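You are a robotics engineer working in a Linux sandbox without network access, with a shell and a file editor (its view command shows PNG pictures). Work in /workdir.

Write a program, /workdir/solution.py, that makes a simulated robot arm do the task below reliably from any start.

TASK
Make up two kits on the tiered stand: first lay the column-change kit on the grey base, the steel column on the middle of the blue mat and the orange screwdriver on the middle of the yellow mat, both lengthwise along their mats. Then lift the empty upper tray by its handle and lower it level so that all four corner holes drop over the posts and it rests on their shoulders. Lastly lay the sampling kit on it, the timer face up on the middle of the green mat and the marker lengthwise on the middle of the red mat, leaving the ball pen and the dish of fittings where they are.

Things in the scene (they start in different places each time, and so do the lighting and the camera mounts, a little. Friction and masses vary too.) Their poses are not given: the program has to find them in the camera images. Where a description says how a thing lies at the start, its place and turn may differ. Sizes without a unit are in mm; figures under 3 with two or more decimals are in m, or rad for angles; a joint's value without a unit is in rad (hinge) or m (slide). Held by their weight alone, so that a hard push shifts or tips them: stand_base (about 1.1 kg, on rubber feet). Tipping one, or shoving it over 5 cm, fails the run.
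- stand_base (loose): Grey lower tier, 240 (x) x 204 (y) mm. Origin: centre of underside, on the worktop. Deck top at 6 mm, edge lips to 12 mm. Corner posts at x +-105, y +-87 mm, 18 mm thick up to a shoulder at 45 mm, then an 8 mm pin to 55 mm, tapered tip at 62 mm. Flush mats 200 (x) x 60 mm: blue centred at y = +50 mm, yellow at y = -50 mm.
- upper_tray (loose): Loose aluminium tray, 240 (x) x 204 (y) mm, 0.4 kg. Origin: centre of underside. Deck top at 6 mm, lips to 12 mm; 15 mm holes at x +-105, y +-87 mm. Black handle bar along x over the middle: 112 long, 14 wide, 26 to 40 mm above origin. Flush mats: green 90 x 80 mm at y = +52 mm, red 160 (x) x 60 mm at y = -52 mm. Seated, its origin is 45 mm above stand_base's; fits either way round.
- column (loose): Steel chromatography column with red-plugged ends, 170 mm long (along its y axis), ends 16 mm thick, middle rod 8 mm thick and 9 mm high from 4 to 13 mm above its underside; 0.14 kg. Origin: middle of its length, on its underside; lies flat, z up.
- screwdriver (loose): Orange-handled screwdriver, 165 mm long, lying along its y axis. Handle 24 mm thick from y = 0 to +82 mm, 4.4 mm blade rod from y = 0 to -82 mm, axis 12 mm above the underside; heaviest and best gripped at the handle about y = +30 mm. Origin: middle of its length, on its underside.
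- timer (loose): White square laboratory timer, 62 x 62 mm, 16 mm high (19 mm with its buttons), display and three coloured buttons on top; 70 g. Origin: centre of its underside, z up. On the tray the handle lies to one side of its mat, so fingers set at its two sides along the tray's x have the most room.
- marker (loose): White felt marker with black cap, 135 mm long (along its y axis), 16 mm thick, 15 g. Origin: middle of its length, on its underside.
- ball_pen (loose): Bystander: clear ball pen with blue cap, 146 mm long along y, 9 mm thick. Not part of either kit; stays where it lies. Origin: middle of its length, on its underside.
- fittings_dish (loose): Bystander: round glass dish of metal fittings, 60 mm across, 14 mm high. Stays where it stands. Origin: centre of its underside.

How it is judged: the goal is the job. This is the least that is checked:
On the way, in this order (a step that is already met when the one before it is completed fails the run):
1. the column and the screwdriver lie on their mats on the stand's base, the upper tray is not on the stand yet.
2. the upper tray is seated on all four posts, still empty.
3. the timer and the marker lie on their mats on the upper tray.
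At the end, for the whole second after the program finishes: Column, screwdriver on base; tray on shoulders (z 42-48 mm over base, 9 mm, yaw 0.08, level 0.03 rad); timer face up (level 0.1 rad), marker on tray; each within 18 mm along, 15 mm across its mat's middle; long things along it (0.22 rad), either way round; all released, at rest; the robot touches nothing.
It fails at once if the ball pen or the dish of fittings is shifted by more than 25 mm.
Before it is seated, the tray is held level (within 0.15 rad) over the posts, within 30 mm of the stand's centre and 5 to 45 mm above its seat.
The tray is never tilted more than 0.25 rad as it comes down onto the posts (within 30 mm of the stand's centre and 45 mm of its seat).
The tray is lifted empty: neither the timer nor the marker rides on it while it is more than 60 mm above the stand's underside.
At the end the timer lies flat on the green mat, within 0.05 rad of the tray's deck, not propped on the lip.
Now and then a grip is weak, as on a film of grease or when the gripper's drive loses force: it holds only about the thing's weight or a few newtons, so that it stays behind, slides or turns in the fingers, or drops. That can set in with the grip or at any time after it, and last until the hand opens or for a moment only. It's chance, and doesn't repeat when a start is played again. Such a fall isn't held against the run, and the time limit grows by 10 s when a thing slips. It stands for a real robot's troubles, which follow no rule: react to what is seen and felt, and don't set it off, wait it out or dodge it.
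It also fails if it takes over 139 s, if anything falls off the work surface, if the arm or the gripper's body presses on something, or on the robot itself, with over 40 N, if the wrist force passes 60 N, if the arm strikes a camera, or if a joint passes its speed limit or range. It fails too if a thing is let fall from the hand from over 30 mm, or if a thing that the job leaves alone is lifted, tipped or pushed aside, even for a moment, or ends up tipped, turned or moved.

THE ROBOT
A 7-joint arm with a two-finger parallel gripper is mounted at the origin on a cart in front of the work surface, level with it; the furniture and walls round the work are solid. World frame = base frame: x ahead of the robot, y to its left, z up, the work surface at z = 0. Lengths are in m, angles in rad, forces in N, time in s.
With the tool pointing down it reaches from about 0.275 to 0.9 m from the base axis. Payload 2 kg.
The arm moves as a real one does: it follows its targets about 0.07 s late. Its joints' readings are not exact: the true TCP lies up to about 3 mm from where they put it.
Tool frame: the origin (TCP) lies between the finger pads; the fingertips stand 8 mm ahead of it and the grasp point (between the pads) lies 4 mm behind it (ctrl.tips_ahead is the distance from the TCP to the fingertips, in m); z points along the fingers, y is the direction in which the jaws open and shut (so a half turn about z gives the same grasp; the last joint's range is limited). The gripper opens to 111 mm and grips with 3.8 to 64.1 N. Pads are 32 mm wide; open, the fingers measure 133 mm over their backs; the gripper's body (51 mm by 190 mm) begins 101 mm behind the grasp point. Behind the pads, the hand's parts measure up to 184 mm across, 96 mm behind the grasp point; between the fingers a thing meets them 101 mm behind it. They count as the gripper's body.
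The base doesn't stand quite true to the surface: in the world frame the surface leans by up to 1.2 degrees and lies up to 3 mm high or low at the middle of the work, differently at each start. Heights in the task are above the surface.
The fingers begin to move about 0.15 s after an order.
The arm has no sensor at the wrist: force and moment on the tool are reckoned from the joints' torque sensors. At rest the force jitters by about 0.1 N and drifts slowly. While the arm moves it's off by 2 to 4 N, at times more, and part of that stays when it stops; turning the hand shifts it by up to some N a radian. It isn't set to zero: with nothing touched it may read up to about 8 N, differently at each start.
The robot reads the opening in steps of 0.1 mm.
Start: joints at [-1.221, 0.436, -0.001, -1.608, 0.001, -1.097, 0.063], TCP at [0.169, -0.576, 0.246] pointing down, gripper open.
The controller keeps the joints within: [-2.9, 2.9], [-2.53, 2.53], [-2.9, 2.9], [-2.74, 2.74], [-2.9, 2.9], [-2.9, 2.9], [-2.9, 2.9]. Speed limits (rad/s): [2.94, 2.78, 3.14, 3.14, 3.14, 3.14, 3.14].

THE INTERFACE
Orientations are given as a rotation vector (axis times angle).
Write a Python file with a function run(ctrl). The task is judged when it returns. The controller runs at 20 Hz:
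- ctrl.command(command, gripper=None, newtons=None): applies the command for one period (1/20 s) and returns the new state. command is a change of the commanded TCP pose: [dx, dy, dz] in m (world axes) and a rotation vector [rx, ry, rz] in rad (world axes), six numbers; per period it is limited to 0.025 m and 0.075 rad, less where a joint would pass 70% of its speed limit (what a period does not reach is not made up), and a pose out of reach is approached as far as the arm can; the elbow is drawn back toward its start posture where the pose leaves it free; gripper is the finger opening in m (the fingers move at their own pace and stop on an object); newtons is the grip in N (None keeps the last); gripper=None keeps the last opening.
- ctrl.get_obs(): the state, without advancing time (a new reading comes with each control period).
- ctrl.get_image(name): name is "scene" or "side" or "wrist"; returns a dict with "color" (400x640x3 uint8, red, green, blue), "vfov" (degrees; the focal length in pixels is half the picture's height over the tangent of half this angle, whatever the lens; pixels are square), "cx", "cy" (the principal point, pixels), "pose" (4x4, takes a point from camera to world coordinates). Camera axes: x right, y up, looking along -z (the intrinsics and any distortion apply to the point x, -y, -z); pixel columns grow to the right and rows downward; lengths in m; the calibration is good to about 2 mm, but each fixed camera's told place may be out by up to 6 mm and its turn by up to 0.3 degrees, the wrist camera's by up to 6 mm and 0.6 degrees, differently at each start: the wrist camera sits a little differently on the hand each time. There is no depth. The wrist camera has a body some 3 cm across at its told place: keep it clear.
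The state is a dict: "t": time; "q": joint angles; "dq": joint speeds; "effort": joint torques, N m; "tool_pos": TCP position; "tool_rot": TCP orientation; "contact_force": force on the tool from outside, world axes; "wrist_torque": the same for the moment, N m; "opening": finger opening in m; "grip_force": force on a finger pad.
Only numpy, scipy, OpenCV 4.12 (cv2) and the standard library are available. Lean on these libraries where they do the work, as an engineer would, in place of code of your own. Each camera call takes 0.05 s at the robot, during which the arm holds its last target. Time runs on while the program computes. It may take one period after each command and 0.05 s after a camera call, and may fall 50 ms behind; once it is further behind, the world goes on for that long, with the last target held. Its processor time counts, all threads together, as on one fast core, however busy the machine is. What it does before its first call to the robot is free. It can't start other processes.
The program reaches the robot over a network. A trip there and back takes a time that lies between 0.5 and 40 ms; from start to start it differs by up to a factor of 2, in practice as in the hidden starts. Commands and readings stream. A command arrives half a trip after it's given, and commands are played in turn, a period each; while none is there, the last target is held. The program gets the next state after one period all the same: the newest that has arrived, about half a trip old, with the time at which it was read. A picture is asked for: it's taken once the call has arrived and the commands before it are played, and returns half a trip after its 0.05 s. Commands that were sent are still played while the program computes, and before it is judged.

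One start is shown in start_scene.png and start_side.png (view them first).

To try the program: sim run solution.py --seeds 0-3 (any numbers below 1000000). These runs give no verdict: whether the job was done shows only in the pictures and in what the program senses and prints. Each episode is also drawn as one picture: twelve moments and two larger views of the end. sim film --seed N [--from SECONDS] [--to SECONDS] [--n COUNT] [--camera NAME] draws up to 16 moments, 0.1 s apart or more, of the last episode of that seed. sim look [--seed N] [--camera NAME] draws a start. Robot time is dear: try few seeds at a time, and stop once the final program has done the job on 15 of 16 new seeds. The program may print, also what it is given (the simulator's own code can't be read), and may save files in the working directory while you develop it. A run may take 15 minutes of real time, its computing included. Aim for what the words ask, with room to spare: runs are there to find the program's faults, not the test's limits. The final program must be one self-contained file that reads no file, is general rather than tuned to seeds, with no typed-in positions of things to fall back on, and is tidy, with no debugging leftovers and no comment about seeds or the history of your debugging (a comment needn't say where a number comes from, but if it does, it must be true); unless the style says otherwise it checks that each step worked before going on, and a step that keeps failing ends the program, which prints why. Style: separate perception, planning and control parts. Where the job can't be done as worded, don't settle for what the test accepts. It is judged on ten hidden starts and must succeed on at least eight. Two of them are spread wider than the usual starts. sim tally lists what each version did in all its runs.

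View /workdir/start_scene.png

View /workdir/start_side.png

```bash
cd /workdir; ls -la; sim --help; nproc; python3 -V; python3 -c "import numpy, scipy; print(numpy.__version__, scipy.__version__)"
```

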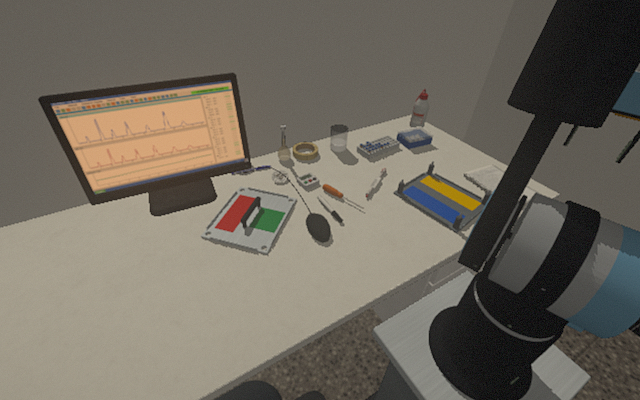

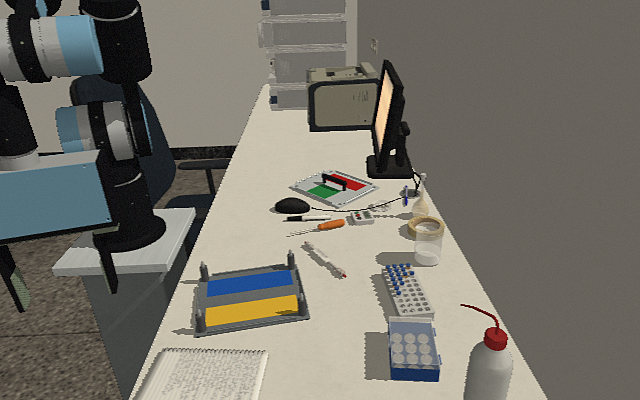

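```text
total 836
drwxr-xr-x  3 agent agent   4096 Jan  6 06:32 .
drwxr-xr-x 23 root  root    4096 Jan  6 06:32 ..
drwxr-xr-x  2 agent agent   4096 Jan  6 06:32 pics
-rw-r--r--  1 agent agent 412355 Jan  1  1970 start_scene.png
-rw-r--r--  1 agent agent 428171 Jan  1  1970 start_side.png
usage: sim [-h] {run,look,film,tally} ...

positional arguments:
  {run,look,film,tally}

options:
  -h, --help            show this help message and exit
4
Python 3.13.15
2.3.5 1.16.1
```

```bash
cd /workdir; for c in run look film tally; do sim $c --help; done; ls pics; sim look --seed 1; sim look --seed 1 --camera wrist; ls pics
```

```text
usage: sim run [-h] [--seeds SEEDS] [--film] program

positional arguments:
  program

options:
  -h, --help     show this help message and exit
  --seeds SEEDS
  --film
usage: sim look [-h] [--seed SEED] [--camera CAMERA]

options:
  -h, --help       show this help message and exit
  --seed SEED
  --camera CAMERA
usage: sim film [-h] [--seed SEED] [--from START] [--to STOP] [--n N]
                [--camera CAMERA]

options:
  -h, --help       show this help message and exit
  --seed SEED
  --from START
  --to STOP
  --n N
  --camera CAMERA
usage: sim tally [-h] [program]

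positional arguments:
  program

options:
  -h, --help  show this help message and exit
picture: /workdir/pics/look_1.png
picture: /workdir/pics/look_2.png
look_1.png
look_2.png
```

```bash
cd /workdir; for s in 2 3 4 5 6 7; do sim look --seed $s --camera scene;  sim look --seed $s --camera side; done; python3 -c "
import cv2,glob
for f in sorted(glob.glob('pics/*')): print(f,cv2.imread(f).shape)"
```

View /workdir/pics/look_1.png

View /workdir/pics/look_2.png

```text
picture: /workdir/pics/look_3.png
picture: /workdir/pics/look_4.png
picture: /workdir/pics/look_5.png
picture: /workdir/pics/look_6.png
picture: /workdir/pics/look_7.png
picture: /workdir/pics/look_8.png
picture: /workdir/pics/look_9.png
picture: /workdir/pics/look_10.png
picture: /workdir/pics/look_11.png
picture: /workdir/pics/look_12.png
picture: /workdir/pics/look_13.png
picture: /workdir/pics/look_14.png
pics/look_1.png (400, 640, 3)
pics/look_10.png (400, 640, 3)
pics/look_11.png (400, 640, 3)
pics/look_12.png (400, 640, 3)
pics/look_13.png (400, 640, 3)
pics/look_14.png (400, 640, 3)
pics/look_2.png (400, 640, 3)
pics/look_3.png (400, 640, 3)
pics/look_4.png (400, 640, 3)
pics/look_5.png (400, 640, 3)
pics/look_6.png (400, 640, 3)
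pics/look_7.png (400, 640, 3)
pics/look_8.png (400, 640, 3)
pics/look_9.png (400, 640, 3)
```

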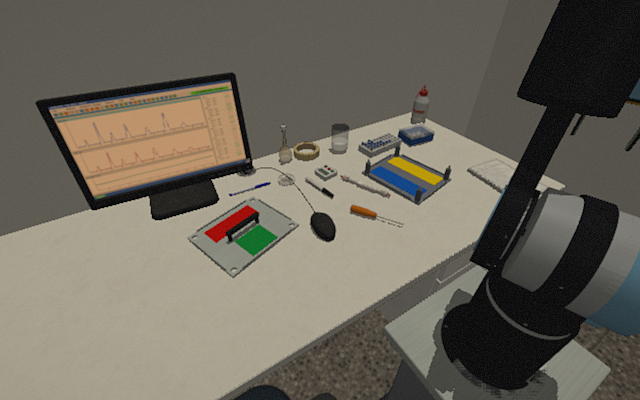

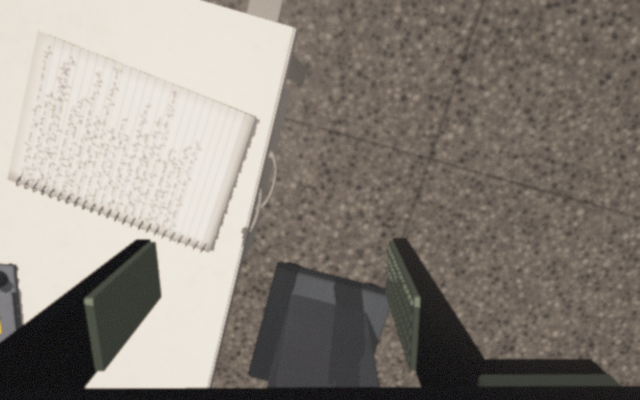

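```bash
cd /workdir; python3 -c "
import cv2,numpy as np
I=[cv2.imread(f'pics/look_{i}.png') for i in range(3,15)]
a=[cv2.resize(i[80:300,160:560],None,fx=1.8,fy=1.8,interpolation=cv2.INTER_CUBIC) for i in I[0::2]]
cv2.imwrite('m1.png',np.vstack([np.hstack(a[i:i+2]) for i in (0,2,4)]))
a=[cv2.resize(i[140:400,140:540],None,fx=1.8,fy=1.8,interpolation=cv2.INTER_CUBIC) for i in I[1::2]]
cv2.imwrite('m2.png',np.vstack([np.hstack(a[i:i+2]) for i in (0,2,4)]))
"
```

View /workdir/m1.png

View /workdir/m2.png

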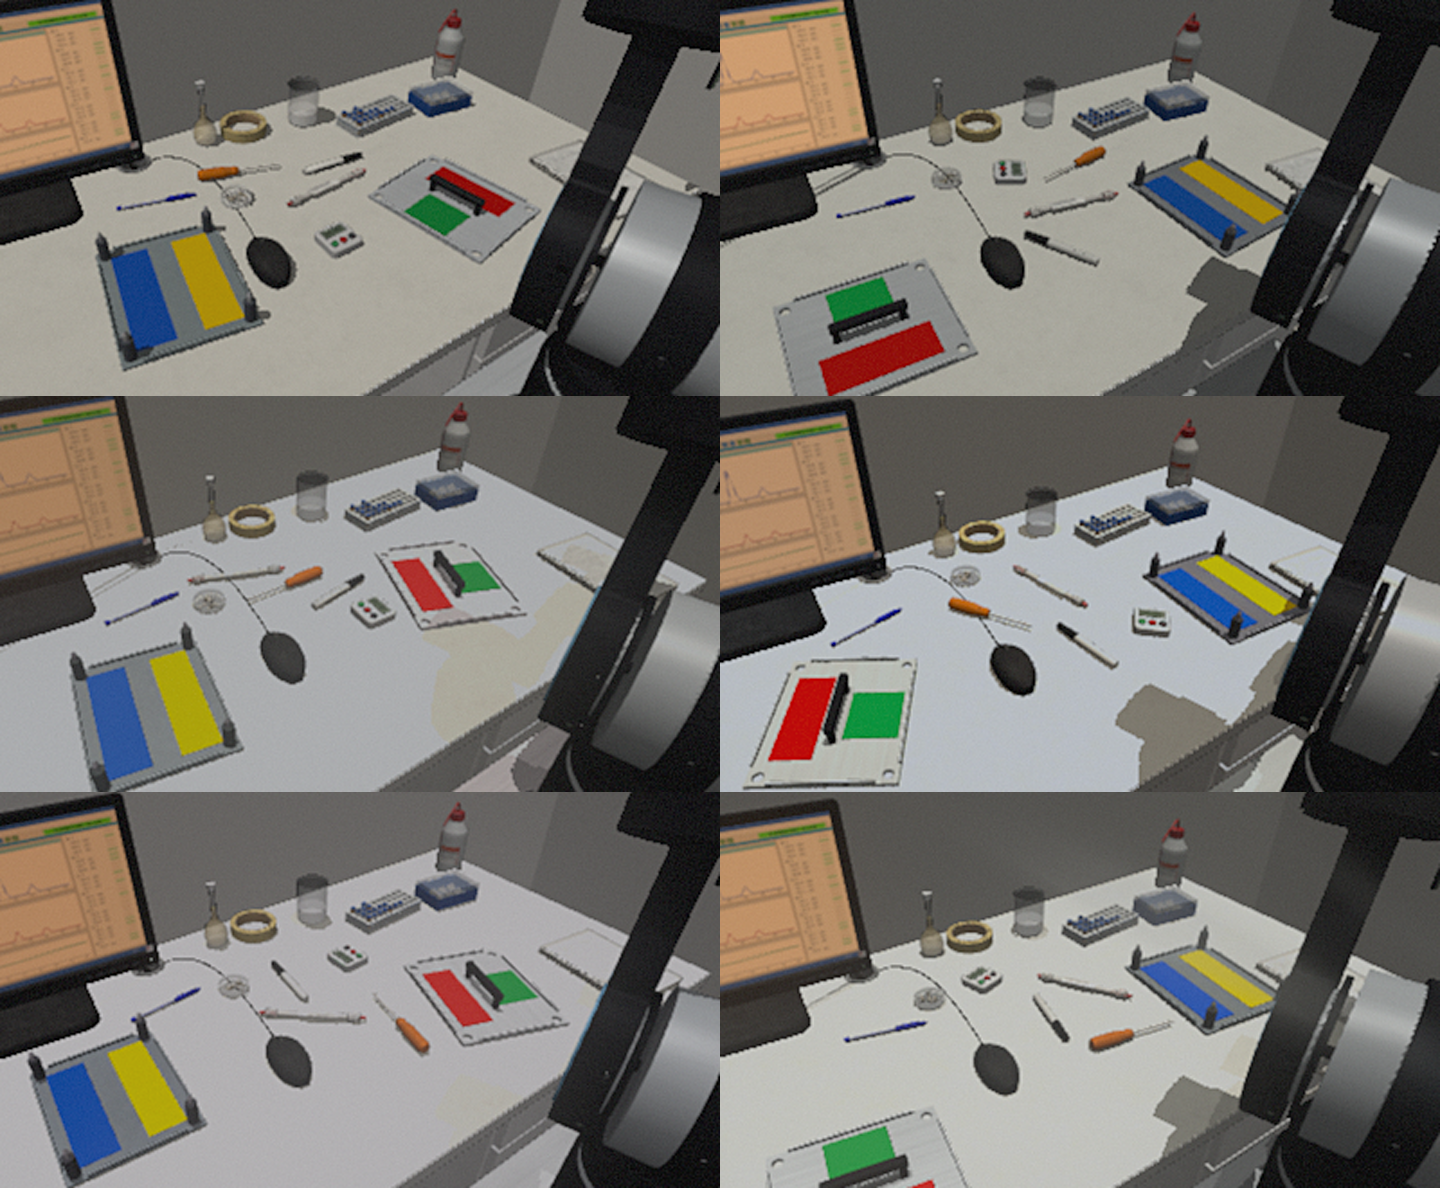

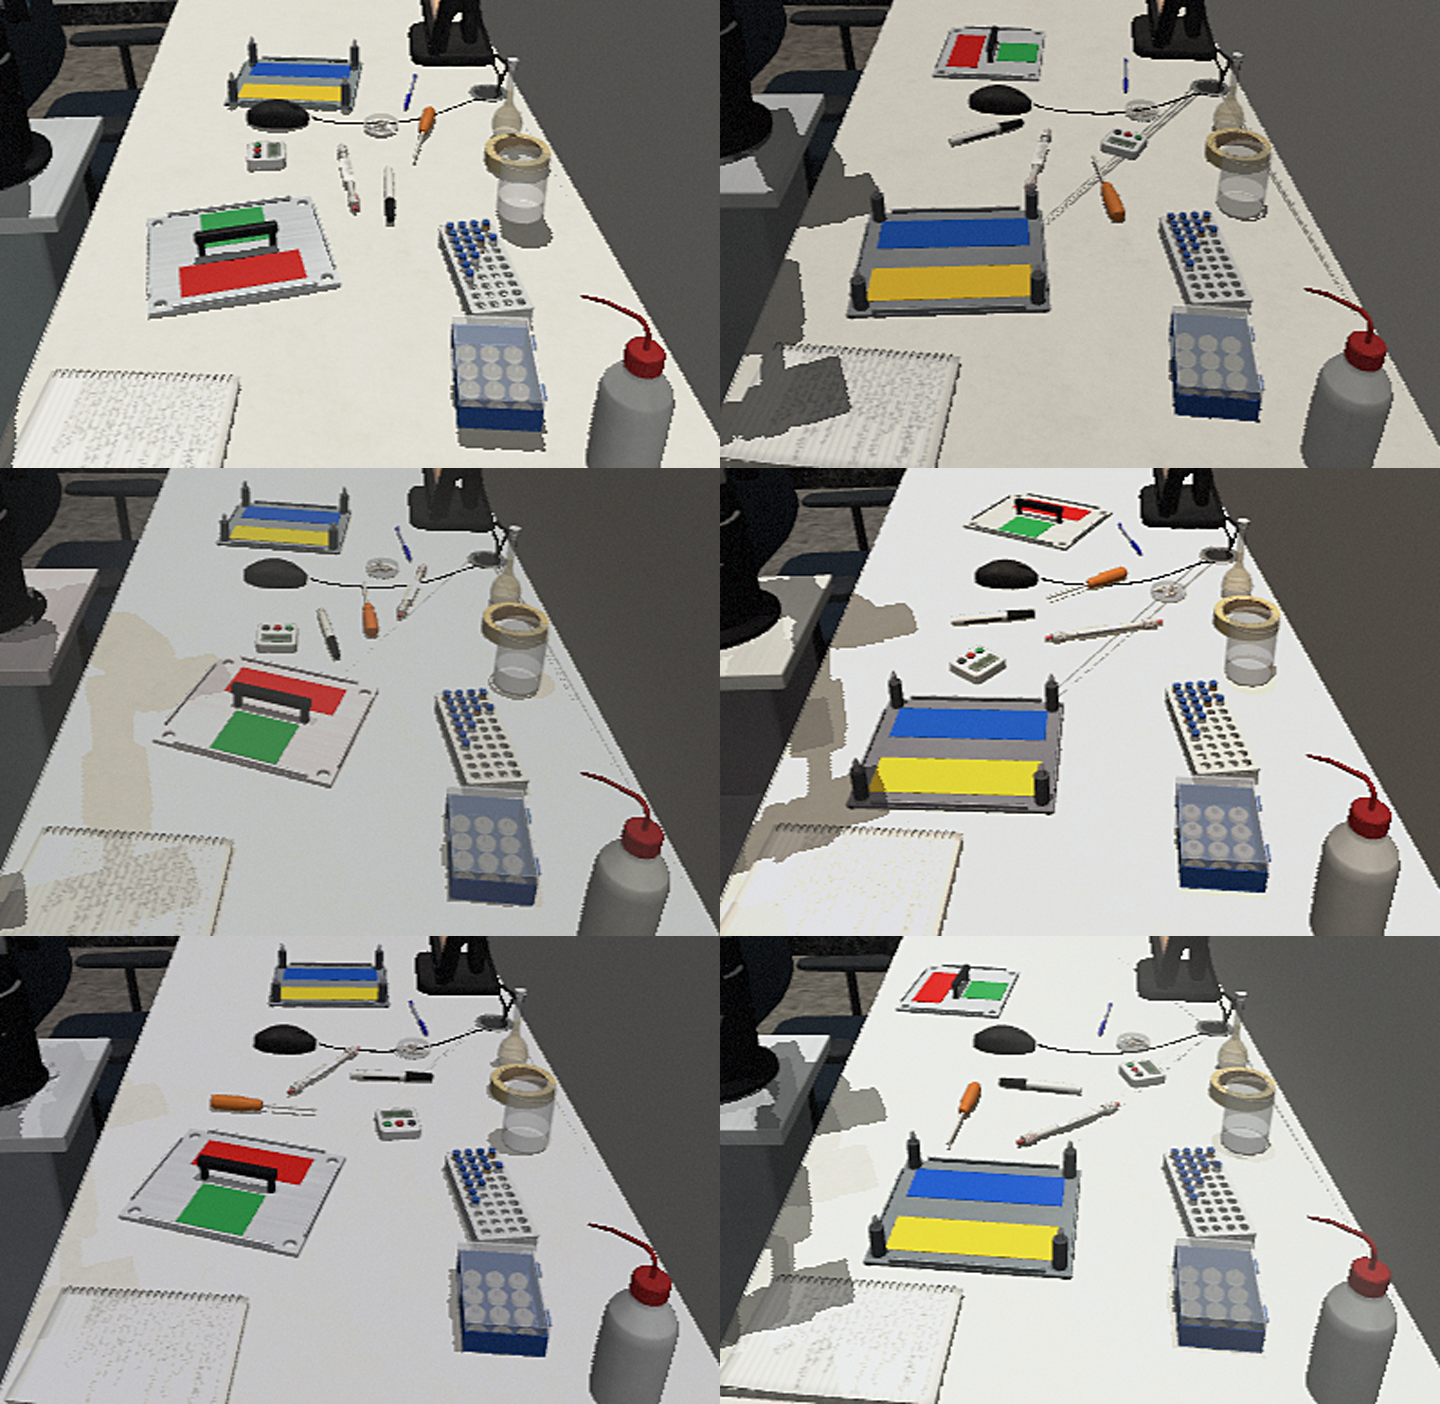

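```bash
cd /workdir; mkdir -p data dev; cat > dev/p0.py <<'E'
import numpy as np, pickle
from scipy.spatial.transform import Rotation as R
def run(ctrl):
    np.set_printoptions(precision=4,suppress=True)
    o=ctrl.get_obs(); print(o); print([a for a in dir(ctrl) if not a.startswith('_')], ctrl.tips_ahead)
    T=np.eye(4);T[:3,:3]=R.from_rotvec(o['tool_rot']).as_matrix();T[:3,3]=o['tool_pos']
    print(T)
    for n in ('scene','side','wrist'):
        im=ctrl.get_image(n); print(n,{k:v for k,v in im.items() if k!='color'})
    print(np.linalg.inv(T)@im['pose'])
E
sim run dev/p0.py --seeds 1
```

```text
seed 1: ran (1.49 s)
  peaks (forces smoothed over 0.04 s; joint_speed as a share of its limit): {'wrist_N': 0.02, 'joint_speed': 0.0}
  printed:
    {'t': 0.0, 'q': array([-1.2206,  0.4363, -0.0011, -1.609 ,  0.0007, -1.0971,  0.063 ]), 'dq': array([-0.0008, -0.0001,  0.0011,  0.0009,  0.0009,  0.0003,  0.0003]), 'effort': array([  1.1487, -45.8077,  -1.6953,  13.2659,  -0.5016,  -0.4579,
             0.0181]), 'tool_pos': array([ 0.1691, -0.5752,  0.2462]), 'tool_rot': array([-2.5147,  1.8821,  0.001 ]), 'contact_force': array([ 0.099 , -3.7093, -1.2836]), 'wrist_torque': array([ 0.0155, -0.0118,  0.0166]), 'grip_force': 0.0, 'opening': 0.11114199999999999}
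    ['MotionError', 'command', 'get_image', 'get_obs', 'tips_ahead'] 0.008
    [[ 0.2819 -0.9594 -0.0001  0.1691]
     [-0.9594 -0.2819  0.0008 -0.5752]
     [-0.0008 -0.0001 -1.      0.2462]
     [ 0.      0.      0.      1.    ]]
    scene {'vfov': 65.95170738844647, 'cx': 316.0487309461976, 'cy': 192.9674572701043, 'pose': array([[-0.5246,  0.5413, -0.6571, -0.0531],
           [-0.8513, -0.3292,  0.4085,  0.4597],
           [ 0.0048,  0.7737,  0.6335,  0.6446],
           [ 0.    ,  0.    ,  0.    ,  1.    ]])}
    side {'vfov': 49.289087319055994, 'cx': 326.8259229700146, 'cy': 199.50449810174507, 'pose': array([[ 0.9991,  0.0398, -0.0161,  0.5377],
           [-0.0335,  0.4877, -0.8724, -1.1174],
           [-0.0269,  0.8721,  0.4885,  0.6628],
           [ 0.    ,  0.    ,  0.    ,  1.    ]])}
    wrist {'vfov': 49.91237721264525, 'cx': 322.2748779989682, 'cy': 204.354465427879, 'pose': array([[-0.9594,  0.2724,  0.0733,  0.1719],
           [-0.2821, -0.9264, -0.2495, -0.6615],
           [-0.0001, -0.2601,  0.9656,  0.4353],
           [ 0.    ,  0.    ,  0.    ,  1.    ]])}
    [[ 0.0002  0.9658  0.2592  0.0834]
     [ 1.     -0.0002 -0.0001  0.0216]
     [-0.      0.2592 -0.9658 -0.1892]
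     [ 0.      0.      0.      1.    ]]
1 run
```

```bash
cd /workdir; sim look --seed 1 --camera side; cat > dev/o.py <<'E'
import cv2,numpy as np
cams=[('pics/look_1.png',65.9517,316.05,192.97,[[-0.5246,  0.5413, -0.6571, -0.0531],[-0.8513, -0.3292,  0.4085,  0.4597],[ 0.0048,  0.7737,  0.6335,  0.6446],[0,0,0,1]]),
('pics/look_15.png',49.289,326.83,199.5,[[ 0.9991,  0.0398, -0.0161,  0.5377],[-0.0335,  0.4877, -0.8724, -1.1174],[-0.0269,  0.8721,  0.4885,  0.6628],[0,0,0,1]])]
out=[]
for f,v,cx,cy,P in cams:
    P=np.array(P);F=200/np.tan(np.radians(v/2))
    X,Y=np.meshgrid(np.arange(1.05,0.15,-.001),np.arange(.7,-.7,-.001),indexing='ij')
    p=(np.stack([X,Y,0*X],-1)-P[:3,3])@P[:3,:3]
    o=cv2.remap(cv2.imread(f),(cx+F*p[...,0]/-p[...,2]).astype('f'),(cy+F*p[...,1]/p[...,2]).astype('f'),1)
    for x in np.arange(.2,1.01,.1): cv2.putText(o,'%.1f'%x,(0,int((1.05-x)*1000)),0,.5,(0,0,255));o[int((1.05-x)*1000),::4]=(0,0,255)
    for y in np.arange(-.6,.61,.1): cv2.putText(o,'%.1f'%y,(int((.7-y)*1000),15),0,.5,(0,0,255));o[::4,int((.7-y)*1000)]=(0,0,255)
    out.append(o)
cv2.imwrite('m1.png',np.vstack(out))
E
python3 dev/o.py
```

View /workdir/m1.png

```text
picture: /workdir/pics/look_15.png
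```

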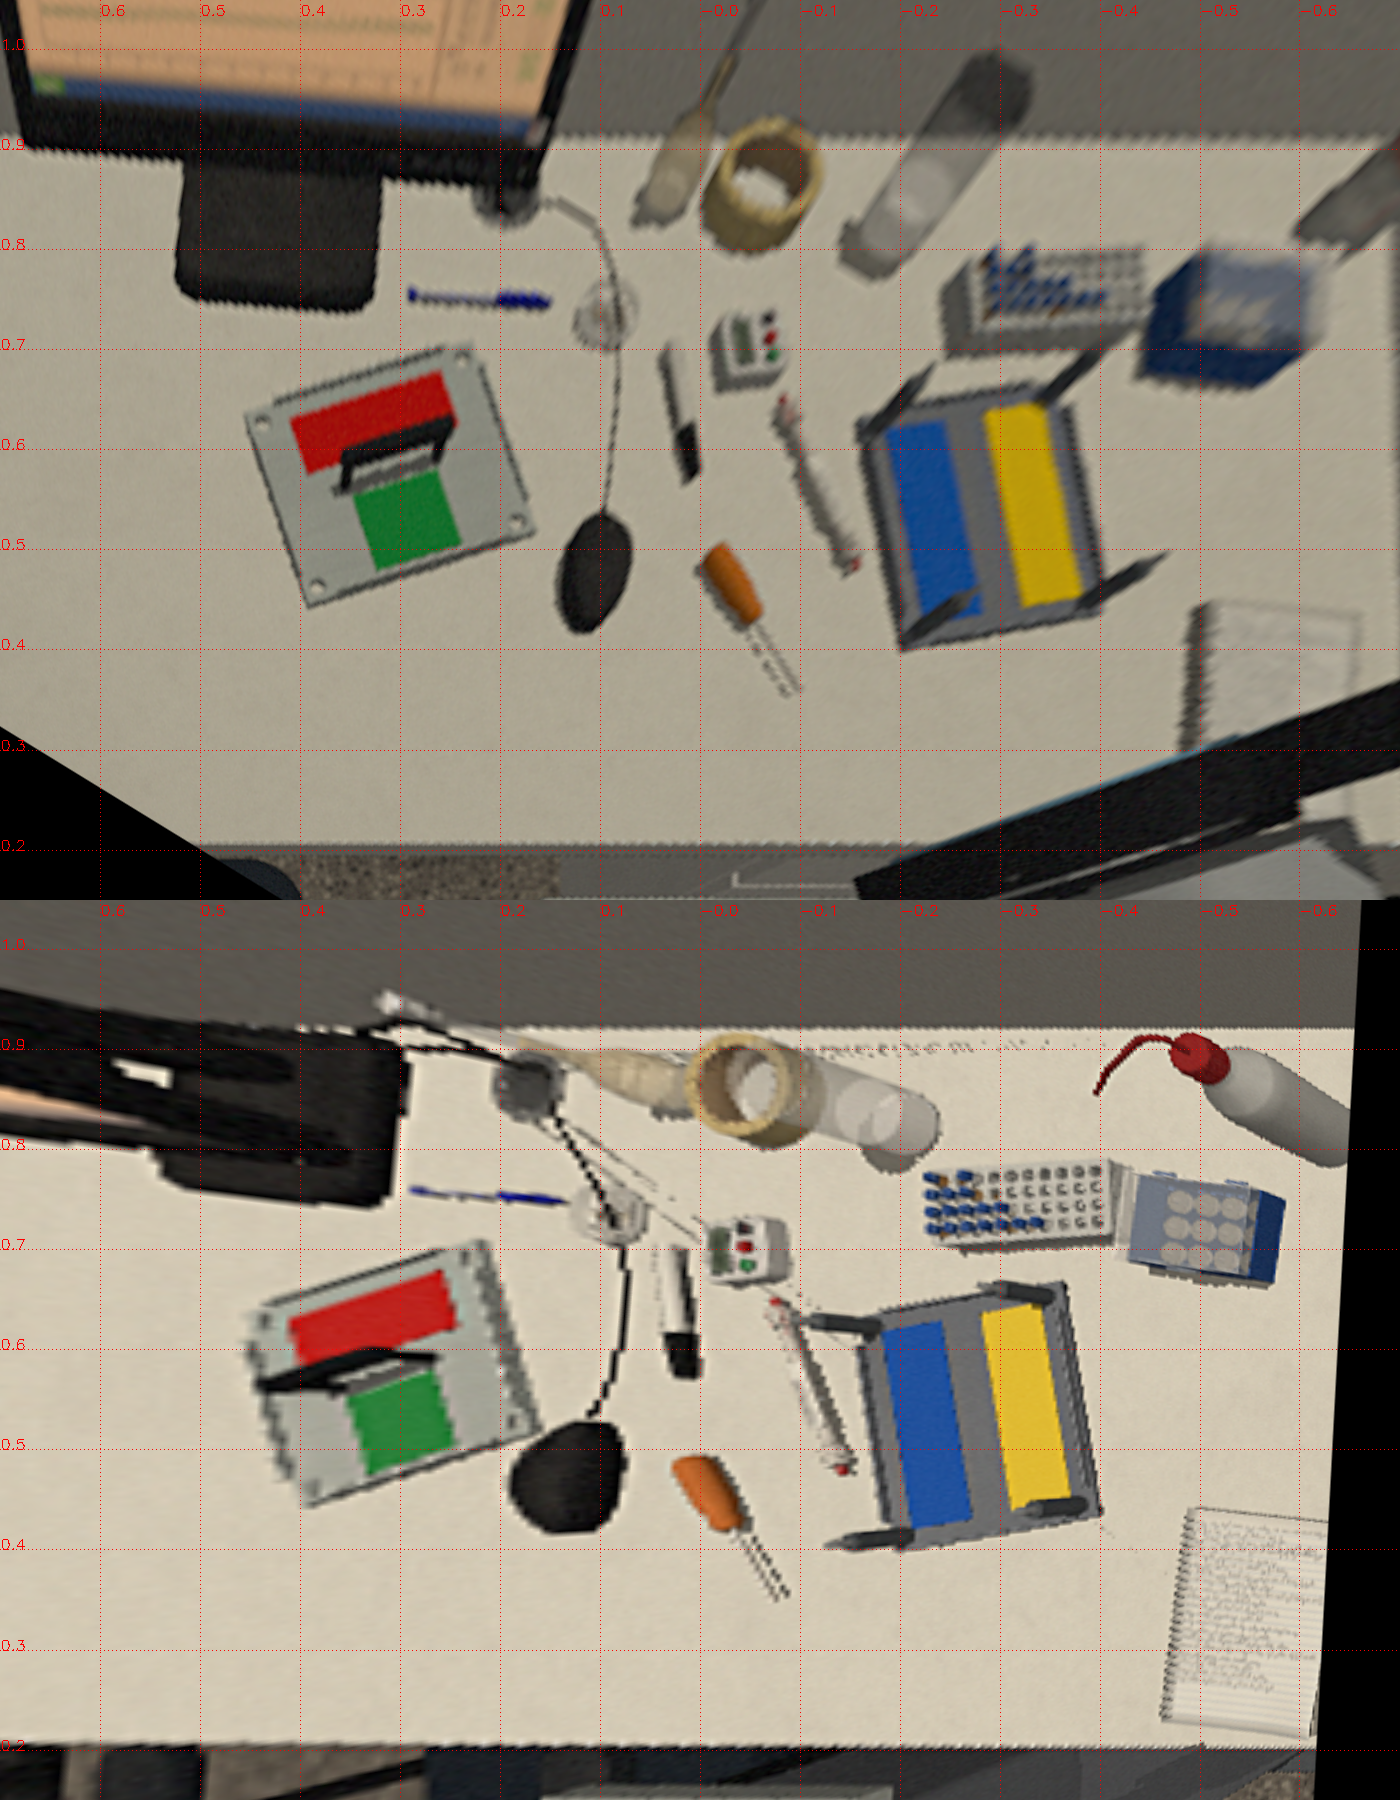

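```bash
cd /workdir; cat > dev/p1.py <<'E'
import numpy as np, pickle, time
from scipy.spatial.transform import Rotation as R
def down(y): return R.from_euler('z',y)*R.from_euler('x',np.pi)
def run(ctrl):
    o=ctrl.get_obs(); st={'p':o['tool_pos'].copy(),'r':R.from_rotvec(o['tool_rot'])}
    log=[];ims=[]
    def move(p,yaw,v=.35,w=1.2,g=None):
        p0,r0=st['p'],st['r'];d=np.array(p)-p0;dr=(down(yaw)*r0.inv()).as_rotvec()
        n=int(max(np.linalg.norm(d)/v,np.linalg.norm(dr)/w,.3)*1.5*20)+1
        s=np.linspace(0,1,n+1);s=s*s*(3-2*s)
        for k in np.diff(s): log.append(ctrl.command(np.r_[d*k,dr*k],g))
        st['p']=np.array(p);st['r']=down(yaw)
        for k in range(6): log.append(ctrl.command(np.zeros(6)))
        o=log[-1];print(round(o['t'],2),np.round((o['tool_pos']-p)*1e3,2),np.round((R.from_rotvec(o['tool_rot'])*st['r'].inv()).as_rotvec(),4),np.round(o['q'],2),np.round(o['contact_force'],1))
    def snap(n='wrist'):
        im=ctrl.get_image(n);im['name']=n;im['obs']=ctrl.get_obs();ims.append(im)
    snap('scene');snap('side');snap()
    for p,yaw in [((.47,-.3,.27),0),((.52,0,.27),0),((.47,.3,.27),0),((.5,.25,.2),1.4),((.55,.05,.2),-1.4),((.62,0,.15),0),((.45,0,.15),0),((.52,-.25,.2),-1.4)]:
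        move(p,yaw);snap()
    move((.52,-.25,.2),-1.4,g=0.);
    for k in range(15): log.append(ctrl.command(np.zeros(6)))
    snap();snap('scene');snap('side')
    print([(round(o['t'],2),round(o['opening'],4),round(o['grip_force'],1)) for o in log[-32:]])
    pickle.dump((ims,log),open('/workdir/data/s_%d.pkl'%int(abs(ims[0]['pose'][0,3])*1e6),'wb'))
E
sim run dev/p1.py --seeds 2-5; ls -lt data
```

```text
seed 2: ran (20.37 s)
  peaks (forces smoothed over 0.04 s; joint_speed as a share of its limit): {'wrist_N': 1.96, 'joint_speed': 0.38}
  printed:
    2.29 [-0.93 -1.63  0.47] [-0.0011 -0.0004 -0.0018] [-0.69  0.3   0.24 -1.74 -0.08 -1.11 -0.42] [-0.6  1.2 -4.2]
    4.01 [-0.19 -2.4   0.37] [-0.001  -0.0009 -0.0034] [-0.11  0.24  0.22 -1.83 -0.06 -1.08  0.14] [-0.4  1.  -3.6]
    5.72 [ 0.86 -2.37  0.82] [-0.0007 -0.0019 -0.0033] [ 0.46  0.3   0.23 -1.74 -0.08 -1.11  0.71] [-1.   1.2 -3.8]
    7.89 [-0.15 -0.41  0.42] [ 0.0006 -0.0002  0.0003] [ 0.35  0.38  0.24 -1.83 -0.11 -0.95 -0.77] [-3.3  1.1 -5. ]
    11.81 [ 0.1  -0.29  0.5 ] [-0.0005 -0.0001 -0.0001] [ 0.39  0.48 -0.32 -1.72  0.18 -0.97  1.4 ] [-0.1 -1.9 -4.1]
    13.97 [ 0.11 -0.54  0.7 ] [-0.0005 -0.0015  0.0007] [ 0.    0.55  0.09 -1.68 -0.06 -0.92  0.11] [ 0.1  1.2 -5.2]
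    15.09 [ 0.64 -0.58 -0.57] [-0.0001  0.0001 -0.0003] [ 0.1   0.32 -0.01 -2.08  0.01 -0.74  0.08] [-1.4  1.7 -4.6]
    17.25 [0.21 0.36 0.24] [0.0001 0.0008 0.0006] [-0.21  0.5  -0.25 -1.67  0.14 -0.99  0.89] [-0.6 -1.8 -5.3]
    18.12 [ 0.06 -0.44  0.31] [-0.0008 -0.     -0.    ] [-0.25  0.49 -0.19 -1.68  0.11 -0.98  0.92] [-0.4 -1.7 -5.4]
    [(17.25, 0.1111, 0.0), (17.37, 0.1111, 0.0), (17.42, 0.1111, 0.0), (17.47, 0.1111, 0.0), (17.52, 0.1078, 0.0), (17.57, 0.0975, 0.0), (17.62, 0.0843, 0.0), (17.67, 0.0704, 0.0), (17.72, 0.056, 0.0), (17.77, 0.0416, 0.0), (17.82, 0.0271, 0.0), (17.87, 0.0126, 0.0), (17.92, 0.0044, 0.0), (17.97, 0.0016, 0.0), (18.02, 0.0005, 0.0), (18.07, 0.0005, 0.0), (18.12, 0.0005, 0.0), (18.17, 0.0005, 0.0), (18.22, 0.0005, 0.0), (18.27, 0.0005, 0.0), (18.32, 0.0005, 0.0), (18.37, 0.0005, 0.0), (18.42, 0.0005, 0.0), (18.47, 0.0005, 0.0), (18.52, 0.0005, 0.0), (18.57, 0.0005, 0.0), (18.62, 0.0005, 0.0), (18.67, 0.0005, 0.0), (18.72, 0.0005, 0.0), (18.77, 0.0005, 0.0), (18.82, 0.0005, 0.0), (18.87, 0.0005, 0.0)]
seed 3: ran (20.27 s)
  peaks (forces smoothed over 0.04 s; joint_speed as a share of its limit): {'wrist_N': 1.95, 'joint_speed': 0.38}
  printed:
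    2.27 [-0.92 -1.62  0.48] [-0.0011 -0.0004 -0.0018] [-0.69  0.3   0.24 -1.74 -0.08 -1.11 -0.42] [-0.3 -0.2 -0.7]
    3.98 [-0.19 -2.39  0.37] [-0.001  -0.0009 -0.0034] [-0.11  0.24  0.22 -1.83 -0.06 -1.08  0.14] [-1.3  0.8 -0.5]
    5.69 [ 0.86 -2.34  0.84] [-0.0007 -0.0019 -0.0033] [ 0.46  0.3   0.23 -1.74 -0.08 -1.11  0.71] [ 0.4  0.3 -0.3]
    7.85 [-0.16 -0.36  0.43] [ 0.0006 -0.0002  0.0004] [ 0.35  0.38  0.24 -1.83 -0.11 -0.95 -0.77] [-0.8 -1.8 -0.1]
    11.76 [ 0.09 -0.3   0.52] [-0.0005 -0.0001 -0.0001] [ 0.39  0.48 -0.32 -1.72  0.18 -0.97  1.4 ] [ 0.9  0.3 -1. ]
    13.92 [ 0.1  -0.52  0.69] [-0.0005 -0.0015  0.0007] [ 0.    0.55  0.09 -1.68 -0.06 -0.92  0.11] [-0.3  1.   0. ]
    15.03 [ 0.58 -0.6  -0.63] [-0.0002  0.0003 -0.0004] [ 0.1   0.32 -0.01 -2.08  0.01 -0.74  0.08] [-1.4  0.1 -0.6]
    17.18 [0.18 0.35 0.28] [0.0001 0.0007 0.0006] [-0.21  0.5  -0.25 -1.67  0.14 -0.99  0.89] [1.4 0.6 0.2]
    18.04 [ 0.05 -0.44  0.31] [-0.0008 -0.     -0.    ] [-0.25  0.49 -0.19 -1.68  0.11 -0.98  0.92] [1.4 0.8 0.5]
    [(17.18, 0.1111, 0.0), (17.29, 0.1111, 0.0), (17.34, 0.1111, 0.0), (17.39, 0.1111, 0.0), (17.44, 0.1065, 0.0), (17.49, 0.0954, 0.0), (17.54, 0.0821, 0.0), (17.59, 0.068, 0.0), (17.64, 0.0537, 0.0), (17.69, 0.0392, 0.0), (17.74, 0.0246, 0.0), (17.79, 0.0106, 0.0), (17.84, 0.0037, 0.0), (17.89, 0.0013, 0.0), (17.94, 0.0005, 0.0), (17.99, 0.0005, 0.0), (18.04, 0.0005, 0.0), (18.09, 0.0005, 0.0), (18.14, 0.0005, 0.0), (18.19, 0.0005, 0.0), (18.24, 0.0005, 0.0), (18.29, 0.0005, 0.0), (18.34, 0.0005, 0.0), (18.39, 0.0005, 0.0), (18.44, 0.0005, 0.0), (18.49, 0.0005, 0.0), (18.54, 0.0005, 0.0), (18.59, 0.0005, 0.0), (18.64, 0.0005, 0.0), (18.69, 0.0005, 0.0), (18.74, 0.0005, 0.0), (18.79, 0.0005, 0.0)]
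seed 4: ran (20.32 s)
  peaks (forces smoothed over 0.04 s; joint_speed as a share of its limit): {'wrist_N': 1.96, 'joint_speed': 0.38}
  printed:
    2.27 [-1.01 -1.25  0.59] [-0.001  -0.0003 -0.0018] [-0.69  0.3   0.24 -1.74 -0.08 -1.11 -0.42] [-0.3 -1.3 -1.3]
    3.99 [-0.28 -2.02  0.49] [-0.001  -0.0008 -0.0033] [-0.11  0.24  0.22 -1.83 -0.06 -1.08  0.14] [ 0.5 -0.9 -1.2]
    5.71 [ 0.77 -1.98  0.95] [-0.0007 -0.0018 -0.0033] [ 0.46  0.3   0.23 -1.74 -0.08 -1.11  0.71] [ 0.3 -1.  -1.3]
    7.88 [-0.26  0.    0.54] [ 0.0005 -0.0002  0.0004] [ 0.35  0.38  0.24 -1.83 -0.11 -0.95 -0.77] [ 3.4  2.8 -2.4]
    11.79 [0.   0.07 0.63] [-0.0004 -0.0001 -0.0001] [ 0.39  0.48 -0.32 -1.72  0.18 -0.97  1.4 ] [-4.2  1.2 -0.8]
    13.95 [ 0.   -0.15  0.8 ] [-0.0005 -0.0014  0.0007] [ 0.    0.55  0.09 -1.68 -0.06 -0.92  0.11] [ 0.4 -0.8 -0.9]
    15.06 [ 0.48 -0.24 -0.53] [-0.0001  0.0004 -0.0003] [ 0.1   0.32 -0.01 -2.08  0.01 -0.74  0.08] [ 0.7 -3.1 -0.9]
    17.22 [0.1  0.71 0.39] [0.0002 0.0007 0.0006] [-0.21  0.5  -0.25 -1.67  0.14 -0.99  0.89] [-5.3 -0.5 -0.9]
    18.08 [-0.05 -0.07  0.41] [-0.0007 -0.     -0.    ] [-0.24  0.49 -0.19 -1.68  0.11 -0.98  0.92] [-4.4  0.1 -1. ]
    [(17.22, 0.1111, 0.0), (17.33, 0.1111, 0.0), (17.38, 0.1111, 0.0), (17.43, 0.1111, 0.0), (17.48, 0.1065, 0.0), (17.53, 0.0954, 0.0), (17.58, 0.0821, 0.0), (17.63, 0.068, 0.0), (17.68, 0.0537, 0.0), (17.73, 0.0392, 0.0), (17.78, 0.0246, 0.0), (17.83, 0.0106, 0.0), (17.88, 0.0037, 0.0), (17.93, 0.0013, 0.0), (17.98, 0.0005, 0.0), (18.03, 0.0005, 0.0), (18.08, 0.0005, 0.0), (18.13, 0.0005, 0.0), (18.18, 0.0005, 0.0), (18.23, 0.0005, 0.0), (18.28, 0.0005, 0.0), (18.33, 0.0005, 0.0), (18.38, 0.0005, 0.0), (18.43, 0.0005, 0.0), (18.48, 0.0005, 0.0), (18.53, 0.0005, 0.0), (18.58, 0.0005, 0.0), (18.63, 0.0005, 0.0), (18.68, 0.0005, 0.0), (18.73, 0.0005, 0.0), (18.78, 0.0005, 0.0), (18.83, 0.0005, 0.0)]
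seed 5: ran (20.38 s)
  peaks (forces smoothed over 0.04 s; joint_speed as a share of its limit): {'wrist_N': 1.96, 'joint_speed': 0.38}
  printed:
    2.29 [-1.05 -1.29  0.57] [-0.0011 -0.0003 -0.0018] [-0.69  0.3   0.24 -1.74 -0.08 -1.11 -0.42] [-1.7 -6.3 -1.3]
    4.01 [-0.31 -2.05  0.47] [-0.001  -0.0008 -0.0034] [-0.11  0.24  0.22 -1.83 -0.06 -1.08  0.14] [-2.  -7.6 -0.5]
    5.72 [ 0.74 -2.02  0.93] [-0.0007 -0.0018 -0.0033] [ 0.46  0.3   0.23 -1.74 -0.08 -1.11  0.71] [-0.2 -7.9 -1.9]
    7.89 [-0.27 -0.06  0.53] [ 0.0005 -0.0002  0.0003] [ 0.35  0.38  0.24 -1.83 -0.11 -0.95 -0.76] [ 0.7 -9.6 -1.4]
    11.81 [-0.02  0.06  0.61] [-0.0004 -0.     -0.0001] [ 0.39  0.48 -0.32 -1.72  0.18 -0.97  1.4 ] [ 1.  -3.1 -1.4]
    13.97 [-0.02 -0.19  0.8 ] [-0.0005 -0.0014  0.0007] [ 0.    0.55  0.09 -1.68 -0.06 -0.92  0.11] [-1.3 -7.  -1.1]
    15.09 [ 0.52 -0.23 -0.46] [-0.0001  0.0002 -0.0003] [ 0.1   0.32 -0.01 -2.08  0.01 -0.74  0.08] [-2.2 -6.7  0.6]
    17.26 [0.09 0.71 0.35] [0.0002 0.0008 0.0006] [-0.2   0.5  -0.25 -1.67  0.14 -0.99  0.89] [ 0.6 -3.5 -0.3]
    18.12 [-0.06 -0.09  0.41] [-0.0007 -0.     -0.    ] [-0.24  0.49 -0.19 -1.68  0.11 -0.98  0.92] [ 0.6 -3.7 -1. ]
    [(17.26, 0.1111, 0.0), (17.38, 0.1111, 0.0), (17.43, 0.1111, 0.0), (17.48, 0.1111, 0.0), (17.52, 0.1078, 0.0), (17.57, 0.0975, 0.0), (17.62, 0.0843, 0.0), (17.68, 0.0704, 0.0), (17.73, 0.056, 0.0), (17.77, 0.0416, 0.0), (17.82, 0.0271, 0.0), (17.88, 0.0126, 0.0), (17.93, 0.0044, 0.0), (17.98, 0.0016, 0.0), (18.02, 0.0005, 0.0), (18.07, 0.0005, 0.0), (18.12, 0.0005, 0.0), (18.18, 0.0005, 0.0), (18.23, 0.0005, 0.0), (18.27, 0.0005, 0.0), (18.32, 0.0005, 0.0), (18.38, 0.0005, 0.0), (18.43, 0.0005, 0.0), (18.48, 0.0005, 0.0), (18.52, 0.0005, 0.0), (18.57, 0.0005, 0.0), (18.62, 0.0005, 0.0), (18.68, 0.0005, 0.0), (18.73, 0.0005, 0.0), (18.77, 0.0005, 0.0), (18.82, 0.0005, 0.0), (18.88, 0.0005, 0.0)]
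seed 2 drawn, picture: /workdir/pics/film_5_2.png
seed 3 drawn, picture: /workdir/pics/film_5_3.png
seed 4 drawn, picture: /workdir/pics/film_5_4.png
seed 5 drawn, picture: /workdir/pics/film_5_5.png
4 run
total 42800
-rw-r--r-- 1 agent agent 10953803 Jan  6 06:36 s_86779.pkl
-rw-r--r-- 1 agent agent 10953803 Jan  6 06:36 s_72717.pkl
-rw-r--r-- 1 agent agent 10953803 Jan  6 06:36 s_87633.pkl
-rw-r--r-- 1 agent agent 10953803 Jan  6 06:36 s_60694.pkl
```

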